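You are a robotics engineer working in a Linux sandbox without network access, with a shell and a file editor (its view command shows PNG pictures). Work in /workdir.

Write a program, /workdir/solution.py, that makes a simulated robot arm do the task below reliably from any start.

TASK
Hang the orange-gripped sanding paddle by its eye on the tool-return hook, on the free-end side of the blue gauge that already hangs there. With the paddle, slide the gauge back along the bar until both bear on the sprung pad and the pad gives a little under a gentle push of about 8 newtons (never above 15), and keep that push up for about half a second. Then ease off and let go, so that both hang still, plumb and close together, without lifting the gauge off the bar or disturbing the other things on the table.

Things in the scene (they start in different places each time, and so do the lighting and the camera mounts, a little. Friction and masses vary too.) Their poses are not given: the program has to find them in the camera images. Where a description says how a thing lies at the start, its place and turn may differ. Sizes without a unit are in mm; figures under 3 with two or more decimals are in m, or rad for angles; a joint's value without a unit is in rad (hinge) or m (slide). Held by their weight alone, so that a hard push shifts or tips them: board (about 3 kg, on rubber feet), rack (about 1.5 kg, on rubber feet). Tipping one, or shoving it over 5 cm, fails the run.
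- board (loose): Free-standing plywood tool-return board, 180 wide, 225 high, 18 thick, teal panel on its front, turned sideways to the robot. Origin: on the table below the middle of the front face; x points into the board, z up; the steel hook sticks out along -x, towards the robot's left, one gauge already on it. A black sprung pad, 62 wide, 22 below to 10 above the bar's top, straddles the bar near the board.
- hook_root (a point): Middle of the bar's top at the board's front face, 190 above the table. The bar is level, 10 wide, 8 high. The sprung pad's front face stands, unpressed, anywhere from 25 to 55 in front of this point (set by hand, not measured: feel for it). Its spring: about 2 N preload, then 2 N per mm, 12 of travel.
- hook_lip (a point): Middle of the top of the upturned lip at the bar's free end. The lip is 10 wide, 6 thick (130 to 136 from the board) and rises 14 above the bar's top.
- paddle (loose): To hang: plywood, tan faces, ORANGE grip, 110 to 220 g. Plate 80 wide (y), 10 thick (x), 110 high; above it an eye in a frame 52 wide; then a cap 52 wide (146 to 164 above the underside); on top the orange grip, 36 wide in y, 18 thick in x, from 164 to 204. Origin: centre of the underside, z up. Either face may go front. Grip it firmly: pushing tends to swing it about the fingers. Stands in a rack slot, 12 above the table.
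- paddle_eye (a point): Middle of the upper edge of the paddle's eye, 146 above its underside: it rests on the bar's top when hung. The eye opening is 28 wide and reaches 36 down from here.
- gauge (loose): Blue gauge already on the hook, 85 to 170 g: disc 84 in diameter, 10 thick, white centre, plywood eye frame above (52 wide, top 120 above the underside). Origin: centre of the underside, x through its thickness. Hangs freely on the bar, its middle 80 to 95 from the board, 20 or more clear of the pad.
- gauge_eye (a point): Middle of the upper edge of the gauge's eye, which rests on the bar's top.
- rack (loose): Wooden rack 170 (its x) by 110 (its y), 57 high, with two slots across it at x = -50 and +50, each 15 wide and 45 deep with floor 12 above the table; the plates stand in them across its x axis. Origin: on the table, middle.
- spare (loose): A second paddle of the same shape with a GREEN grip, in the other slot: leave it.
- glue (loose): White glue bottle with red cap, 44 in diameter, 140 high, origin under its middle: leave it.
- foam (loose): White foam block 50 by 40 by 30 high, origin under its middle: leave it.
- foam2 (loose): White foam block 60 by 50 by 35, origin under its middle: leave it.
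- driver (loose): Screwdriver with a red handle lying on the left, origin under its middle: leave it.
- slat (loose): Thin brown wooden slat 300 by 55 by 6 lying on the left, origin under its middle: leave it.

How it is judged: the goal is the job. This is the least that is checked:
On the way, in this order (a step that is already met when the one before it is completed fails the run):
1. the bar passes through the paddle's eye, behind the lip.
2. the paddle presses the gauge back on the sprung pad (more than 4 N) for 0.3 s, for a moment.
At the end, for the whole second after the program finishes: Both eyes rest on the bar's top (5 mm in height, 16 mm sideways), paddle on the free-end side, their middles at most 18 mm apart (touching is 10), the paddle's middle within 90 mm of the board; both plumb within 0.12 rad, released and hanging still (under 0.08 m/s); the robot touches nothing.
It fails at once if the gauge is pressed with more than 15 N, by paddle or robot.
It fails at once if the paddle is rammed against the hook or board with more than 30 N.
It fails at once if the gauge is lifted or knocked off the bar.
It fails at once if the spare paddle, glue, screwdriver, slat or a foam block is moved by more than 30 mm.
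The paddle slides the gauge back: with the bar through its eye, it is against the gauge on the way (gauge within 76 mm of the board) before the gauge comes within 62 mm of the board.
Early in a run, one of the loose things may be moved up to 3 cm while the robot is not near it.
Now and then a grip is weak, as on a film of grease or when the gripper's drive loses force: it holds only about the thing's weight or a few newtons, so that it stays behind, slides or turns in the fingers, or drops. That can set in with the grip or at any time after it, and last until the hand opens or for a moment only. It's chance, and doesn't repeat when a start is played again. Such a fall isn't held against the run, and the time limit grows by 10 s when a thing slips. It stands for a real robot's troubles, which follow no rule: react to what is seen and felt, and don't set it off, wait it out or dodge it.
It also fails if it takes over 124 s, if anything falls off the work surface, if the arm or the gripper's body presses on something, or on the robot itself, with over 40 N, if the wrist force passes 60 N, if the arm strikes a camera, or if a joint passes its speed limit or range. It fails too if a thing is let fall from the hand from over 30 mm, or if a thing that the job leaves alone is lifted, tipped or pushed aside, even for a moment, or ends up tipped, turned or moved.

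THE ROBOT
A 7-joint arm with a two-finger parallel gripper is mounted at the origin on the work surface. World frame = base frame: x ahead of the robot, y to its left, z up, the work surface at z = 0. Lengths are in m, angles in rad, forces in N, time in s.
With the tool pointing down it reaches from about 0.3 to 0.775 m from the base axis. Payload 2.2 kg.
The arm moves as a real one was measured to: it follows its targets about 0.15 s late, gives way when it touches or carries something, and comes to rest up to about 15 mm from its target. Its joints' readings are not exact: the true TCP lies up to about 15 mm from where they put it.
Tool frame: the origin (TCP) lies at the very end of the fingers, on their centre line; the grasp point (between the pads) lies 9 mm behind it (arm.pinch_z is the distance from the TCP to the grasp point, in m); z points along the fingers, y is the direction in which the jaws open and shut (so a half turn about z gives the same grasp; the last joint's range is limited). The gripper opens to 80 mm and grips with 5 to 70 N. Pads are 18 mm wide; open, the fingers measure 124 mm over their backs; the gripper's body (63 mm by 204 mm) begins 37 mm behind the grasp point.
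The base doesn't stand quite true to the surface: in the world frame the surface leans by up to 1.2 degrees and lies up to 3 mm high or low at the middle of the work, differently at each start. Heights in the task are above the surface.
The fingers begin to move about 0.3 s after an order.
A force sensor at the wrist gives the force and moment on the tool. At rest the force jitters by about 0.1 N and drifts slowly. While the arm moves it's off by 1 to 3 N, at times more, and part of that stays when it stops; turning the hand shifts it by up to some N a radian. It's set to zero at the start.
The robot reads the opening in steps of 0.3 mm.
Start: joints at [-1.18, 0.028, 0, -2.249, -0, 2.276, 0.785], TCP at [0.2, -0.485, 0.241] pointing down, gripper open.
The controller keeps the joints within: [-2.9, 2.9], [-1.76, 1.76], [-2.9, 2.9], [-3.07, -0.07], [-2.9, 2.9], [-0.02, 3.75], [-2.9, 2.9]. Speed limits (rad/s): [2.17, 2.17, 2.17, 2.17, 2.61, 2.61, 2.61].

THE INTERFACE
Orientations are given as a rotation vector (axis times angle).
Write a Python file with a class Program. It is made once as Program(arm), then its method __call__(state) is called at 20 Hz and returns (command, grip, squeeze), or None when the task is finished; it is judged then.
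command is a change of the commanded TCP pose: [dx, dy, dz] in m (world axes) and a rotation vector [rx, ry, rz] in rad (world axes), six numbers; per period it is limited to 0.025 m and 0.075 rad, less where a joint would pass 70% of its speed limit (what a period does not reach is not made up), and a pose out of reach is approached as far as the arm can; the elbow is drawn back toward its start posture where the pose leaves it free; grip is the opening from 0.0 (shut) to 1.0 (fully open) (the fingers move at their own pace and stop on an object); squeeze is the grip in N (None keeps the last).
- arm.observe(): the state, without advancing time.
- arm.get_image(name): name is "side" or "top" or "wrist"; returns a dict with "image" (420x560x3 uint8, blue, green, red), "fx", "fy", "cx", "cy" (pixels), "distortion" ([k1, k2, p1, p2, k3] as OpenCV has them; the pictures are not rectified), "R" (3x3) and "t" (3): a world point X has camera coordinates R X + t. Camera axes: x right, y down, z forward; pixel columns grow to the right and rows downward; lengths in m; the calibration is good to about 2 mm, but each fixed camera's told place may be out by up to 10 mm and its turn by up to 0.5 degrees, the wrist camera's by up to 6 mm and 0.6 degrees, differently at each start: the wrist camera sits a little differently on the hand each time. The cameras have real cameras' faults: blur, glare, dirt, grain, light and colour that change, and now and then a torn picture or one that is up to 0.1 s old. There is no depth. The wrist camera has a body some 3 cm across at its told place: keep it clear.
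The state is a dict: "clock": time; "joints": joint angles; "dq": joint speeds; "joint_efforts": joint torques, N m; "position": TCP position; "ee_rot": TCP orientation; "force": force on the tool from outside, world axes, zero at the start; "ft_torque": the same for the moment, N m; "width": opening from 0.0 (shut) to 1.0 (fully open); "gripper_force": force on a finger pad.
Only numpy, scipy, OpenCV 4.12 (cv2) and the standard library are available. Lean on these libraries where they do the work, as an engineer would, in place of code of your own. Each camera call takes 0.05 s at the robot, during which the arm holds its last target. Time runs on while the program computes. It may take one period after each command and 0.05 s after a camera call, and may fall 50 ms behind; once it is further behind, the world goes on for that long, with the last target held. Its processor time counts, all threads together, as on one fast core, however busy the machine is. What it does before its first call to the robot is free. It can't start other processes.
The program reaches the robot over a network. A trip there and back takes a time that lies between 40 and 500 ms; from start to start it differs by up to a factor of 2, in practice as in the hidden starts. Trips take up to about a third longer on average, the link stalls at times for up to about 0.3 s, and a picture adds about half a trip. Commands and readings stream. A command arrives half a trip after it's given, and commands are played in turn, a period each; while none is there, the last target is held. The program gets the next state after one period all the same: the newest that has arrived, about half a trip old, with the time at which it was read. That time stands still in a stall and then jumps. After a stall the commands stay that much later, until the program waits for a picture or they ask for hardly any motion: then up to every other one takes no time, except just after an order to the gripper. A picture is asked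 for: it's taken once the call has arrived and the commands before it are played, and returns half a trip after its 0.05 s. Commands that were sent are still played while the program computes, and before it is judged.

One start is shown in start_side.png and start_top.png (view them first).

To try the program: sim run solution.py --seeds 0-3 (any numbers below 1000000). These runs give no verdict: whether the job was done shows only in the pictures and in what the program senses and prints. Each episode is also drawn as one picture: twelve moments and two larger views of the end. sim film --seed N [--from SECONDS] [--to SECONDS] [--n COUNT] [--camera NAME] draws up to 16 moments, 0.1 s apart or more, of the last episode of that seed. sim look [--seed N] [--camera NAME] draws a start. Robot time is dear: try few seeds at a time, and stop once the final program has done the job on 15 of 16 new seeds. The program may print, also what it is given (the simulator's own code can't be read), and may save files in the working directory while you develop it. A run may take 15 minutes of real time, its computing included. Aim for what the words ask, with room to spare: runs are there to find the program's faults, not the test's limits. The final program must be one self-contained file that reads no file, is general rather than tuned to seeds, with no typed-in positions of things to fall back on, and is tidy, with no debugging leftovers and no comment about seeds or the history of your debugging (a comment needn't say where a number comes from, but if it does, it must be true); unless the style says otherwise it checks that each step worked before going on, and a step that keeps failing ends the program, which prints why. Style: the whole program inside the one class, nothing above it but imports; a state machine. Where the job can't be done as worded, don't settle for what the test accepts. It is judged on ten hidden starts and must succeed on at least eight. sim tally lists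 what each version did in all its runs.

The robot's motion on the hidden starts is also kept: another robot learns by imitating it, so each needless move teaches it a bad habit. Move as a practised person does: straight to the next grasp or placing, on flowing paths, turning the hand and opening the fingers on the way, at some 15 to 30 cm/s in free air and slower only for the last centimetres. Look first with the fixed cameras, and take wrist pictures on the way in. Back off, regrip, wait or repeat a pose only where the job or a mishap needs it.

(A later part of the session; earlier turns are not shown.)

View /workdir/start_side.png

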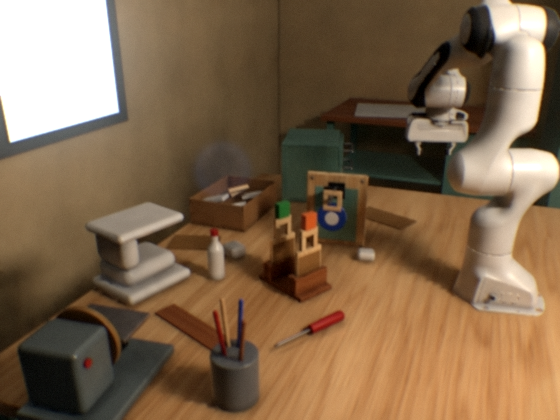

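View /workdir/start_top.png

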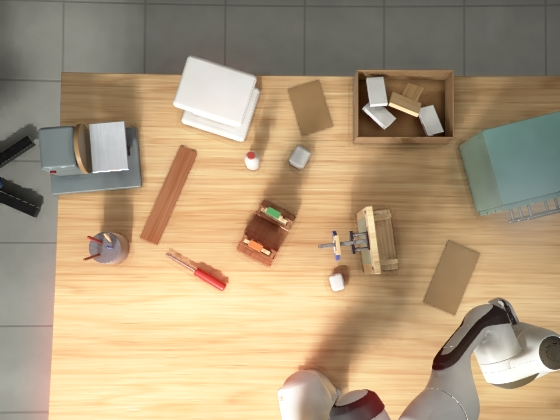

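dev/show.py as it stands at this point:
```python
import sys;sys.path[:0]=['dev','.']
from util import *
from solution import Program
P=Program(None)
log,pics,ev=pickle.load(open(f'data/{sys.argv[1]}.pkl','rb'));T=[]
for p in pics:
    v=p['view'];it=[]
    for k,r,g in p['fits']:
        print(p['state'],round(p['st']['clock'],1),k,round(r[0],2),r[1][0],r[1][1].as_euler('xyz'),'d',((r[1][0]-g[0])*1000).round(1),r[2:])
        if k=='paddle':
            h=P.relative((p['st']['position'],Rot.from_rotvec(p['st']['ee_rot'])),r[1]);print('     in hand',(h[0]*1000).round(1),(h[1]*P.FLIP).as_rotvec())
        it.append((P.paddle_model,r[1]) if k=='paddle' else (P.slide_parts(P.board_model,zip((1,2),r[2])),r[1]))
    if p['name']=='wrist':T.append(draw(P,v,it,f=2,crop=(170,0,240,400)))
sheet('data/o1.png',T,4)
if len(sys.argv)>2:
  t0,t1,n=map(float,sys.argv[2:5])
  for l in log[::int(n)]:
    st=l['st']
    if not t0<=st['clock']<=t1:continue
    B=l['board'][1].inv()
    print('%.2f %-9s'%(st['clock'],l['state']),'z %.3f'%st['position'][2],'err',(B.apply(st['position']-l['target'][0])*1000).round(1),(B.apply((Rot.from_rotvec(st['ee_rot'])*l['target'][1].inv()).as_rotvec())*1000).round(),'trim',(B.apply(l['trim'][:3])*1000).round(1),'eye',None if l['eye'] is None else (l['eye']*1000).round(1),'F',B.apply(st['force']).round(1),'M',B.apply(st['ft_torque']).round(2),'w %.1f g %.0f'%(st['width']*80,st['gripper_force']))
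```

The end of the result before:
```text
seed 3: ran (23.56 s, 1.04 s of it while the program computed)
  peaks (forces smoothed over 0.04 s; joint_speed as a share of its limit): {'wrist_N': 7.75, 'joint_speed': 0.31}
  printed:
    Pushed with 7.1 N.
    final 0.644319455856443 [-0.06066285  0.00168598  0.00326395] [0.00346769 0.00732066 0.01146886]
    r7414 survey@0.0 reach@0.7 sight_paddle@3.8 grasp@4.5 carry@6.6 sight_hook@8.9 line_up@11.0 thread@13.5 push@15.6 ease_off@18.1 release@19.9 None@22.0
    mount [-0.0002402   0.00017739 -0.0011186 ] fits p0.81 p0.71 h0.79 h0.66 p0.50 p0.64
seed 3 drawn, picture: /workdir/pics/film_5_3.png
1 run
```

```bash
cd /workdir; python3 dev/show.py r7414 4 30 3
```

View /workdir/pics/film_5_3.png

View /workdir/data/o1.png

```text
sight_paddle 4.5 paddle 0.81 [0.5197 0.1855 0.2192] [ 0.0022 -0.0359 -0.2204] d [-2.5 -0.2  3.2] ()
     in hand [-0.2  0.  60.8] [-0.0079  0.0386  0.0275]
sight_hook 9.6 paddle 0.71 [ 0.5165 -0.0046  0.3664] [ 0.0067 -0.0146 -1.1955] d [ 0.4 -1.   1.1] ()
     in hand [ -1.1   0.  -33. ] [ 0.0213  0.0075 -0.0067]
sight_hook 9.6 hook 0.79 [ 0.5695 -0.1764  0.1892] [ 0.0116 -0.0239 -1.24  ] d [-4.6 -0.1 -0.8] (array([-0.0041, -0.0035]),)
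line_up 11.7 hook 0.66 [ 0.5701 -0.1722  0.1887] [ 0.0106 -0.0224 -1.2348] d [ 0.6  4.2 -0.5] (array([-0.0033, -0.0012]),)
line_up 11.7 paddle 0.5 [ 0.5094 -0.0203  0.2613] [ 0.0088 -0.01   -1.2462] d [-3.9  2.4 -4.5] ()
     in hand [ -4.6   3.  -28.5] [ 0.0222  0.0027 -0.0036]
release 22.0 paddle 0.64 [ 0.5506 -0.1138  0.2486] [ 0.0138 -0.0153 -1.2232] d [ 0.4 -1.8  1.6] ()
     in hand [-1.2  3.8 33.9] [-0.0072 -0.0195 -0.0007]
4.72 grasp     z 0.280 err [-0.1 -2.1  1.7] [ 3.  9. 17.] trim [0.5 0.9 0. ] eye None F [-0.1 -0.3 -0.2] M [ 0.   -0.   -0.01] w 63.9 g 0
4.88 grasp     z 0.280 err [ 0.3 -1.2 16.1] [-4. 13. 19.] trim [0.5 1.3 0.2] eye None F [-0.2 -0.3 -0.1] M [-0.01 -0.02 -0.01] w 63.9 g 0
5.03 grasp     z 0.280 err [ 0.5 -0.4 39.6] [-23.  23.  26.] trim [0.5 1.7 0.3] eye None F [-0.1 -0.3 -0.1] M [ 0.01 -0.02  0.01] w 63.9 g 0
5.17 grasp     z 0.279 err [ 0.6 -0.4 61.9] [-30.  26.  26.] trim [0.5 2.1 0.2] eye None F [ 0.2 -0.3  0.3] M [-0.   -0.01 -0.  ] w 63.9 g 0
5.32 grasp     z 0.272 err [ 0.2 -1.4 67.6] [-39.  23.  22.] trim [0.5 2.5 0.1] eye None F [0.7 0.3 1.4] M [ 0.   -0.    0.01] w 63.9 g 0
5.47 grasp     z 0.249 err [-0.2 -2.2 54.8] [-34.  14.  13.] trim [0.5 2.9 0.1] eye None F [-0.5 -0.2 -0.4] M [0.01 0.02 0.01] w 63.9 g 0
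5.62 grasp     z 0.220 err [-0.7 -3.  32.1] [-28.   8.   7.] trim [0.5 3.3 0.2] eye None F [-0.1 -0.2 -0.7] M [-0.03  0.03 -0.  ] w 63.9 g 0
5.78 grasp     z 0.204 err [-0.3 -1.4 16.1] [-25.   6.   3.] trim [0.5 3.3 0.2] eye None F [ 0.3  0.1 -0.7] M [-0.02  0.03  0.  ] w 63.9 g 0
5.92 grasp     z 0.196 err [0.1 0.2 7.6] [-21.   4.   1.] trim [0.5 3.3 0.2] eye None F [-0.7 -0.4 -0.2] M [0.   0.04 0.  ] w 63.9 g 0
6.08 grasp     z 0.189 err [-0.   0.8  1. ] [-16.   2.  -1.] trim [0.5 3.3 0.2] eye None F [ 0.1 -0.2 -0.5] M [-0.01  0.04 -0.01] w 63.9 g 0
6.22 grasp     z 0.188 err [ 0.2  1.5 -0.1] [-14.   0.  -1.] trim [0.5 3.3 0.2] eye None F [-0.2 -0.3 -0.3] M [-0.02  0.05  0.02] w 63.9 g 0
6.38 grasp     z 0.188 err [ 0.4  1.7 -0.4] [-13.  -2.  -1.] trim [0.5 3.3 0.2] eye None F [-0.2 -0.1 -0.3] M [-0.02  0.05  0.01] w 55.7 g 0
6.52 grasp     z 0.188 err [ 0.6  1.8 -0.7] [-13.  -5.  -1.] trim [0.5 3.3 0.2] eye None F [-0.1 -0.3 -0.1] M [-0.03  0.06 -0.  ] w 41.7 g 0
6.67 carry     z 0.187 err [ 0.6  2.1 -3.7] [-12.  -7.   0.] trim [0.4 3.1 0.3] eye [-358.3   75.1  -28.8] F [-0.6 -0.2  1.7] M [-0.13  0.08 -0.02] w 35.3 g 70
6.82 carry     z 0.187 err [  0.3   2.2 -13.9] [-11.  -9.   1.] trim [0.4 2.7 0.4] eye [-358.5   75.2  -28.9] F [-0.8 -0.4  2.4] M [-0.17  0.22 -0.03] w 35.3 g 70
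6.97 carry     z 0.187 err [  0.1   2.3 -24.4] [-11. -11.   2.] trim [0.3 2.3 0.6] eye [-358.7   75.3  -28.9] F [-1.4 -0.3  2.3] M [-0.17  0.38 -0.01] w 35.3 g 70
7.12 carry     z 0.187 err [  0.2   2.4 -34.8] [-10. -14.   2.] trim [0.3 1.9 0.8] eye [-358.4   75.3  -28.7] F [-0.2 -0.1 -2.6] M [-0.03  0.1   0.02] w 35.3 g 70
7.28 carry     z 0.191 err [  1.7   3.3 -43.7] [ -4. -16.  -1.] trim [0.  1.4 0.8] eye [-356.7   76.4  -25.2] F [-0.4 -1.7 -3.5] M [-0.66  0.32  0.05] w 35.3 g 70
7.42 carry     z 0.200 err [ -1.2   4.5 -58.4] [  5. -14.  -6.] trim [-0.2  0.7  1. ] eye [-358.7   77.4  -16.4] F [-1.8 -2.4 -3.7] M [-1.04  0.58  0.12] w 35.3 g 70
7.57 carry     z 0.210 err [ -7.3   5.9 -82.4] [ 11. -14.   1.] trim [-0.   0.1  1.3] eye [-359.7   76.8   -5.8] F [-1.5 -2.3 -3.6] M [-1.04  0.61  0.12] w 35.3 g 70
7.72 carry     z 0.221 err [ -25.7   12.4 -100.2] [ 18. -19. 128.] trim [ 0.  -0.1  1.1] eye [-359.4   75.4    4.7] F [-1.1 -2.5 -3.4] M [-0.98  0.62  0.11] w 35.3 g 70
7.88 carry     z 0.235 err [-47.7  21.5 -95.9] [ 24. -25. 288.] trim [ 0.  -0.1  0.8] eye [-358.8   74.9   18.6] F [ 0.1 -1.6 -4.3] M [-0.2   0.07 -0.02] w 35.3 g 70
8.03 carry     z 0.268 err [-63.2  34.8 -66.6] [ 45. -39. 446.] trim [ 0.  -0.   0.6] eye [-353.3   79.9   51.5] F [-0.8 -0.3 -2.4] M [-0.01  0.13  0.02] w 35.3 g 70
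8.17 carry     z 0.305 err [-72.8  39.4 -31.2] [ 47. -44. 575.] trim [ 0.  -0.   0.4] eye [-342.2   75.6   88.5] F [-0.9  0.3 -1.1] M [0.02 0.23 0.05] w 35.3 g 70
8.32 carry     z 0.328 err [-72.8  36.9  -8.6] [ 40. -46. 626.] trim [ 0.  -0.   0.3] eye [-319.3   63.2  112. ] F [ 0.2 -0.6 -0.3] M [-0.13  0.04  0.02] w 35.3 g 70
8.47 carry     z 0.332 err [-77.   39.7  -4.6] [ 29. -42. 615.] trim [ 0.  -0.   0.2] eye [-294.8   53.5  116.3] F [ 0.4  0.  -1.1] M [-0.04  0.03  0.01] w 35.3 g 70
8.62 carry     z 0.331 err [-78.   42.2  -6.2] [ 17. -36. 501.] trim [ 0.  -0.   0.2] eye [-274.4   46.6  114.7] F [-0.2  0.4 -2.2] M [0.04 0.07 0.  ] w 35.3 g 70
8.78 carry     z 0.331 err [-65.8  37.8  -5.9] [  8. -31. 339.] trim [ 0.  -0.   0.1] eye [-252.6   38.1  115.1] F [-1.1  0.  -2.3] M [ 0.06  0.1  -0.  ] w 35.3 g 70
8.93 sight_hook z 0.333 err [-40.6  26.8  -4.6] [  1. -27. 178.] trim [-0.1 -0.4  0.4] eye [-226.    26.5  116.3] F [ 0.2  0.7 -2.1] M [ 0.08  0.11 -0.01] w 35.3 g 70
9.07 sight_hook z 0.333 err [-11.9  13.8  -4.2] [ -3. -23.  67.] trim [-0.6 -1.3  1.1] eye [-197.3   13.6  116.7] F [ 0.6  0.4 -2.3] M [ 0.01 -0.11 -0.02] w 35.3 g 70
10.00 sight_hook z 0.334 err [3.1 4.4 2.4] [ -2. -13.  19.] trim [-1.3 -2.1  1.8] eye [-176.2    7.1  123.5] F [-0.1 -0.1 -2.3] M [ 0.07 -0.01 -0.  ] w 35.3 g 70
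10.16 sight_hook z 0.334 err [ 0.3  5.3 20.7] [ -2. -10.  22.] trim [-2.  -2.8  2.5] eye [-176.2    7.1  123.5] F [-0.1  0.1 -2.3] M [ 0.06 -0.01 -0.01] w 35.3 g 70
10.31 sight_hook z 0.334 err [-3.8  6.2 44.3] [-3. -3. 29.] trim [-2.6 -3.6  2.6] eye [-176.3    7.1  123.4] F [ 0.1 -0.1 -2. ] M [ 0.07 -0.01  0.01] w 35.3 g 70
10.46 sight_hook z 0.330 err [-9.3  4.6 64.5] [-10.   9.  35.] trim [-3.1 -4.2  2.7] eye [-177.3    4.7  120.1] F [-0.1 -0.5 -1.7] M [ 0.15 -0.   -0.01] w 35.3 g 70
10.61 sight_hook z 0.318 err [-14.   -2.6  70.9] [-29.  20.  35.] trim [-3.1 -3.8  2.6] eye [-178.3   -3.3  108.1] F [ 0.3 -0.6 -1.6] M [ 0.04  0.02 -0.01] w 35.3 g 70
10.76 sight_hook z 0.296 err [-14.2  -6.8  59.3] [-32.  22.  28.] trim [-2.9 -2.7  2.8] eye [-176.1   -7.6   86. ] F [-0.4 -0.1 -2.9] M [ 0.09 -0.01 -0.  ] w 35.3 g 70
10.91 sight_hook z 0.271 err [-12.3  -8.   40.1] [-30.  21.  17.] trim [-2.6 -1.7  3.1] eye [-172.8   -8.8   61.1] F [ 0.1 -0.3 -2.2] M [ 0.11 -0.02  0.01] w 35.3 g 70
11.05 line_up   z 0.251 err [-8.6 -7.9 19.6] [-27.  19.   8.] trim [-2.1 -0.7  3.5] eye [-169.1   -8.6   40.6] F [-0.2 -0.3 -2.8] M [ 0.09 -0.04 -0.01] w 35.3 g 70
11.21 line_up   z 0.238 err [-5.7 -6.5  6.7] [-20.  16.   2.] trim [-1.6  0.1  3.5] eye [-162.4   -6.5   18.3] F [-0.1  0.4 -2.3] M [ 0.1  -0.03  0.  ] w 35.3 g 70
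12.00 line_up   z 0.233 err [-6.7 -5.5 -1.8] [ -2.  12. -11.] trim [-1.2  0.5  3.2] eye [-162.4   -6.4   18.3] F [-0.1 -0.1 -2.2] M [ 0.07 -0.01 -0.01] w 35.3 g 70
12.15 line_up   z 0.233 err [-8.  -6.4 -2.7] [ -2.  12. -12.] trim [-0.9  1.   2.9] eye [-162.4   -6.4   18.3] F [-0.  -0.1 -2.3] M [0.08 0.01 0.  ] w 35.3 g 70
12.29 line_up   z 0.233 err [-7.9 -6.3 -2.7] [ -1.  12. -12.] trim [-0.5  1.4  2.6] eye [-162.3   -6.3   18.4] F [-0.3 -0.1 -2.3] M [ 0.06  0.03 -0.02] w 35.3 g 70
12.45 line_up   z 0.234 err [-5.8 -5.7 -1.8] [  3.  10. -15.] trim [-0.4  1.7  2.3] eye [-160.1   -5.5   19.3] F [-0.1 -0.1 -2.7] M [0.01 0.02 0.  ] w 35.3 g 70
12.60 line_up   z 0.236 err [-3.3 -4.2  0.5] [  9.   8. -19.] trim [-0.3  2.1  1.8] eye [-157.6   -3.9   21.5] F [ 0.2  0.1 -2. ] M [ 0.07 -0.03  0.01] w 35.3 g 70
12.75 line_up   z 0.236 err [-3.1 -4.1  0.7] [  9.   8. -19.] trim [-0.3  2.5  1.4] eye [-157.4   -3.7   21.7] F [ 0.1 -0.  -2.3] M [0.03 0.02 0.01] w 35.3 g 70
12.90 line_up   z 0.236 err [-3.1 -4.1  0.7] [  9.   8. -19.] trim [0.  3.  1.1] eye [-157.4   -3.7   21.7] F [-0.1  0.  -2.4] M [ 0.05  0.   -0.01] w 35.3 g 70
13.05 line_up   z 0.236 err [-3.2 -4.1  0.2] [  8.   8. -19.] trim [0.6 3.8 1. ] eye [-157.5   -3.8   21.2] F [ 0.  -0.  -2.4] M [ 0.03 -0.01  0.01] w 35.3 g 70
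13.20 line_up   z 0.235 err [-3.2 -4.1 -0.4] [  7.   9. -19.] trim [1.2 4.5 1. ] eye [-157.5   -3.8   20.7] F [-0.1 -0.1 -2.3] M [ 0.05  0.01 -0.  ] w 35.3 g 70
13.35 line_up   z 0.235 err [-3.3 -3.4 -0.7] [  7.   9. -18.] trim [1.7 5.2 1.1] eye [-157.6   -3.1   20.3] F [ 0.1 -0.1 -2.1] M [0.06 0.01 0.01] w 35.3 g 70
13.50 thread    z 0.235 err [-3.8 -2.4 -0.8] [  7.   8. -18.] trim [2.3 5.7 1.3] eye [-157.4   -2.1   20.2] F [-0.2  0.2 -2.4] M [ 0.04  0.   -0.  ] w 35.3 g 70
13.64 thread    z 0.235 err [-9.2 -1.4 -0.8] [  7.   7. -16.] trim [2.8 6.  1.4] eye [-156.9   -1.1   20.2] F [ 0.   0.2 -2.3] M [0.05 0.01 0.  ] w 35.3 g 70
13.80 thread    z 0.235 err [-14.6  -0.4  -0.8] [  7.   5. -14.] trim [3.2 6.1 1.6] eye [-156.2   -0.1   20.2] F [ 0.  -0.3 -2. ] M [ 0.05  0.02 -0.02] w 35.3 g 70
13.95 thread    z 0.235 err [-19.6   0.3  -0.7] [  7.   2. -13.] trim [3.5 6.1 1.7] eye [-155.1    0.6   20.3] F [-0.5 -0.1 -2.2] M [ 0.06  0.09 -0.01] w 35.3 g 70
14.10 thread    z 0.236 err [-20.9   0.7  -0.3] [  8.  -2. -17.] trim [3.5 6.  1.8] eye [-150.3    1.    20.7] F [-0.6 -0.4 -2.2] M [0.06 0.04 0.01] w 35.3 g 70
14.25 thread    z 0.236 err [-19.8   1.    0.1] [  9.  -4. -18.] trim [3.6 5.8 1.8] eye [-143.2    1.4   20.8] F [-0.1 -0.2 -2.5] M [0.04 0.02 0.01] w 35.3 g 70
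14.40 thread    z 0.236 err [-19.    1.6   1.9] [ 10.  -6. -16.] trim [3.5 5.6 1.9] eye [-136.8    1.9   20.6] F [ 0.1 -0.1 -2.3] M [0.05 0.04 0.  ] w 35.3 g 70
14.54 thread    z 0.236 err [-18.4   2.1   5.4] [ 11.  -7. -14.] trim [3.4 5.2 2. ] eye [-131.3    2.5   20.5] F [-0.2 -0.1 -2.3] M [ 0.02  0.04 -0.01] w 35.3 g 70
14.70 thread    z 0.236 err [-16.7   2.4   9.1] [ 12.  -7. -10.] trim [3.4 4.8 2. ] eye [-125.     2.8   20.3] F [-0.3 -0.2 -2.1] M [0.05 0.05 0.  ] w 35.3 g 70
14.85 thread    z 0.235 err [-15.8   2.1  11.4] [11. -7. -7.] trim [3.3 4.4 2.1] eye [-119.2    2.4   19. ] F [ 0.4 -0.5 -1.8] M [0.06 0.02 0.  ] w 35.3 g 70
15.00 thread    z 0.232 err [-16.5   1.2  10.7] [ 6. -6. -4.] trim [3.3 4.1 2.2] eye [-114.5    1.4   15.8] F [-0.1 -0.1 -2.4] M [ 0.04  0.04 -0.01] w 35.3 g 70
15.14 thread    z 0.228 err [-18.4   0.5   7.9] [ 1. -4. -1.] trim [3.4 4.  2.3] eye [-110.6    0.5   12.1] F [-0.3  0.3 -1.9] M [ 0.07  0.03 -0.  ] w 35.3 g 70
15.30 thread    z 0.224 err [-19.5  -0.3   4.3] [-5. -2.  1.] trim [3.5 4.  2.4] eye [-105.8   -0.4    8.4] F [ 0.2 -0.3 -2.3] M [0.08 0.04 0.01] w 35.3 g 70
15.44 thread    z 0.222 err [-20.7  -0.7   1.9] [-8. -1.  2.] trim [3.6 4.1 2.4] eye [-100.9   -0.9    5.9] F [-0.3 -0.3 -2.2] M [ 0.08  0.14 -0.02] w 35.3 g 70
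15.60 push      z 0.221 err [-17.5  -0.6   0.7] [-8. -1.  3.] trim [3.8 4.2 2.4] eye [-94.7  -0.9   4.7] F [-0.6  0.1 -2.6] M [ 0.08  0.12 -0.01] w 35.3 g 70
15.75 push      z 0.221 err [-13.2  -0.5   0.6] [-6. -3.  4.] trim [3.8 4.3 2.3] eye [-88.1  -0.8   4.6] F [-0.2  0.  -2.3] M [ 0.07  0.12 -0.01] w 35.3 g 70
15.89 push      z 0.221 err [-9.5 -0.5  0.5] [-5. -4.  4.] trim [3.8 4.4 2.2] eye [-82.1  -0.6   4.5] F [-0.2 -0.  -2.6] M [ 0.05  0.1  -0.01] w 35.3 g 70
16.05 push      z 0.221 err [-6.7 -0.1  0.3] [-4. -5.  4.] trim [3.7 4.4 2.2] eye [-77.   -0.3   4.3] F [-0.1 -0.3 -2.5] M [ 0.04  0.07 -0.01] w 35.3 g 70
16.19 push      z 0.221 err [-7.2  0.3  0.1] [-3. -6.  4.] trim [3.7 4.4 2.1] eye [-75.2   0.1   4.1] F [-0.2 -0.1 -2.2] M [ 0.06  0.12 -0.  ] w 35.3 g 70
16.35 push      z 0.221 err [-7.3  0.3  0.1] [-3. -6.  4.] trim [3.7 4.4 2.1] eye [-73.1   0.2   4.1] F [-0.3  0.  -2.4] M [ 0.08  0.12 -0.  ] w 35.3 g 70
16.50 push      z 0.221 err [-6.9  0.2  0.1] [-2. -7.  4.] trim [3.7 4.3 2.1] eye [-70.4   0.1   4. ] F [-0.3 -0.2 -2.2] M [ 0.06  0.12 -0.02] w 35.3 g 70
16.64 push      z 0.221 err [-6.7  0.1  0. ] [-2. -7.  3.] trim [3.7 4.3 2.1] eye [-68.    0.1   4. ] F [-0.5 -0.2 -2. ] M [ 0.06  0.13 -0.01] w 35.3 g 70
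16.79 push      z 0.221 err [-6.5  0.1 -0. ] [-1. -8.  3.] trim [3.7 4.3 2.1] eye [-65.5   0.1   4. ] F [-0.5  0.  -2.3] M [ 0.05  0.12 -0.  ] w 35.3 g 70
16.95 push      z 0.221 err [-6.1  0.1 -0. ] [-0. -8.  3.] trim [3.7 4.3 2.1] eye [-62.9   0.    3.9] F [-0.7 -0.1 -2. ] M [0.05 0.13 0.  ] w 35.3 g 70
17.10 push      z 0.221 err [-7.   0.1 -0.1] [-0. -8.  4.] trim [3.7 4.2 2.1] eye [-61.5   0.1   3.8] F [-2.7 -0.3 -1.4] M [-0.09  0.71 -0.  ] w 35.3 g 70
17.25 push      z 0.221 err [-7.7  0.1 -0.1] [ 0. -9.  4.] trim [3.7 4.2 2.1] eye [-60.9   0.1   3.9] F [-3.5 -0.2 -1.6] M [-0.03  0.97 -0.02] w 35.3 g 70
17.39 push      z 0.221 err [-7.4  0.1 -0.1] [ 1. -8.  4.] trim [3.7 4.2 2.1] eye [-59.8   0.1   3.9] F [-5.  -0.8 -0.8] M [-0.17  1.31 -0.04] w 35.3 g 70
17.55 push      z 0.221 err [-6.5  0.1 -0.1] [ 3. -6.  4.] trim [3.7 4.2 2.1] eye [-58.9   0.1   3.9] F [-6.2 -1.2 -0.4] M [-0.28  1.62 -0.01] w 35.3 g 70
17.70 push      z 0.221 err [-6.2  0.1 -0.1] [ 4. -4.  4.] trim [3.7 4.2 2.1] eye [-58.5   0.2   3.8] F [-6.9 -1.1 -0.1] M [-0.35  1.77 -0.01] w 35.3 g 70
17.84 push      z 0.221 err [-6.4  0.1 -0.2] [ 4. -4.  4.] trim [3.7 4.2 2.1] eye [-58.3   0.2   3.8] F [-7.3 -1.4 -0. ] M [-0.36  1.83 -0.04] w 35.3 g 70
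18.00 push      z 0.221 err [-6.8  0.1 -0.2] [ 4. -4.  4.] trim [3.7 4.2 2.1] eye [-58.3   0.2   3.8] F [-7.2 -1.3 -0.1] M [-0.37  1.84 -0.02] w 35.3 g 70
18.14 ease_off  z 0.221 err [-4.5  0.1 -0.2] [ 4. -3.  4.] trim [3.7 4.2 2.1] eye [-58.2   0.2   3.8] F [-7.1 -1.4 -0.2] M [-0.36  1.87 -0.04] w 35.3 g 70
18.30 ease_off  z 0.221 err [-0.6  0.1 -0.2] [ 4. -3.  4.] trim [3.7 4.2 2.1] eye [-58.1   0.3   3.8] F [-7.5 -1.2 -0. ] M [-0.38  1.91 -0.02] w 35.3 g 70
18.45 ease_off  z 0.221 err [ 3.3  0.1 -0.2] [ 4. -3.  4.] trim [3.7 4.2 2.1] eye [-57.9   0.3   3.8] F [-7.7 -1.3 -0.1] M [-0.36  1.94 -0.04] w 35.3 g 70
18.60 ease_off  z 0.221 err [ 5.2  0.3 -0.3] [ 4. -2.  5.] trim [3.7 4.2 2.1] eye [-58.6   0.4   3.7] F [-6.7 -1.9 -0.3] M [-0.52  1.67 -0.12] w 35.3 g 70
18.75 ease_off  z 0.220 err [ 4.5  0.8 -0.5] [ 3. -1.  7.] trim [3.7 4.2 2.1] eye [-59.8   0.8   3.5] F [-4.9 -1.8 -1.4] M [-0.44  1.25 -0.12] w 35.3 g 70
18.89 ease_off  z 0.220 err [ 3.4  1.5 -0.8] [ 3. -0. 10.] trim [3.7 4.2 2.1] eye [-61.    1.5   3.2] F [-2.9 -1.  -1.9] M [-0.27  0.77 -0.07] w 35.3 g 70
19.05 ease_off  z 0.220 err [ 2.5  2.  -0.8] [ 3.  0. 12.] trim [3.7 4.2 2.1] eye [-62.    2.1   3.2] F [-1.1 -0.3 -2.4] M [-0.03  0.32 -0.04] w 35.3 g 70
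19.20 ease_off  z 0.220 err [2.5 2.  0.7] [ 3.  0. 12.] trim [3.7 4.2 2.1] eye [-62.    2.1   3.2] F [-0.9 -0.2 -2.4] M [-0.01  0.3  -0.04] w 35.3 g 70
19.35 ease_off  z 0.220 err [2.5 2.1 2.2] [ 3.  0. 12.] trim [3.7 4.2 2.1] eye [-62.    2.1   3.2] F [-0.9 -0.4 -2.3] M [-0.04  0.27 -0.03] w 35.3 g 70
19.50 ease_off  z 0.220 err [2.5 2.1 3.7] [ 3.  0. 12.] trim [3.7 4.2 2.1] eye [-62.1   2.1   3.2] F [-0.7 -0.4 -2.2] M [-0.04  0.23 -0.03] w 35.3 g 70
19.65 ease_off  z 0.220 err [2.4 2.1 5. ] [ 3.  0. 12.] trim [3.7 4.2 2.1] eye [-62.1   2.1   3. ] F [-0.5  0.1 -1.8] M [ 0.05  0.19 -0.02] w 35.3 g 70
19.80 ease_off  z 0.219 err [2.4 1.8 5.4] [ 1.  1. 11.] trim [3.7 4.2 2.1] eye [-62.1   1.7   1.9] F [-0.   0.3 -1.9] M [ 0.07  0.12 -0.02] w 35.3 g 70
19.95 release   z 0.219 err [2.4 1.7 5.2] [ 1.  2. 11.] trim [3.7 4.2 2.1] eye None F [-0.9 -0.3  1.1] M [-0.05  0.24 -0.02] w 35.3 g 70
20.10 release   z 0.219 err [2.4 1.7 5.2] [ 1.  2. 11.] trim [3.7 4.2 2.1] eye None F [-0.8 -0.3  1.3] M [-0.06  0.24 -0.02] w 35.3 g 70
20.25 release   z 0.219 err [2.4 1.7 5.1] [ 1.  2. 11.] trim [3.7 4.2 2.1] eye None F [-1.  -0.6  2.3] M [-0.12  0.25 -0.01] w 35.3 g 70
20.40 release   z 0.219 err [2.4 1.7 5.1] [ 1.  2. 11.] trim [3.7 4.2 2.1] eye None F [-1.1 -0.6  2.3] M [-0.12  0.28 -0.01] w 35.3 g 70
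20.55 release   z 0.218 err [2.6 1.4 3.5] [-1.  3. 11.] trim [3.6 4.2 1.9] eye None F [0.2 0.1 0.1] M [0.03 0.01 0.  ] w 42.9 g 0
20.70 release   z 0.216 err [ 3.   0.9 -8.7] [-5.  5.  9.] trim [3.1 4.  1.4] eye None F [ 0.1 -0.3 -0.3] M [ 0.04  0.   -0.  ] w 57.6 g 0
20.85 release   z 0.216 err [  3.5   1.2 -29.9] [-14.   5.   4.] trim [2.6 3.8 1.3] eye None F [ 0.  -0.  -0.1] M [ 0.04  0.   -0.  ] w 63.6 g 0
21.00 release   z 0.216 err [  4.    1.4 -51.9] [-24.   5.  -3.] trim [2.2 3.7 1.4] eye None F [-0.   0.  -0.1] M [0.05 0.02 0.01] w 63.9 g 0
21.14 release   z 0.218 err [  5.2   3.6 -62.2] [-22.   3.  -4.] trim [1.6 3.3 1.5] eye None F [-0.2  0.3 -1. ] M [ 0.02  0.05 -0.01] w 63.9 g 0
21.30 release   z 0.234 err [  7.6   9.  -48. ] [  1. -10.  -3.] trim [0.8 2.5 0.9] eye None F [ 0.1  0.3 -1.5] M [0.07 0.02 0.02] w 63.9 g 0
21.45 release   z 0.260 err [  7.2   9.1 -22.5] [ 14. -17.  -3.] trim [-0.1  1.6  0.9] eye None F [-0.8 -0.   0.4] M [0.01 0.05 0.  ] w 63.9 g 0
```

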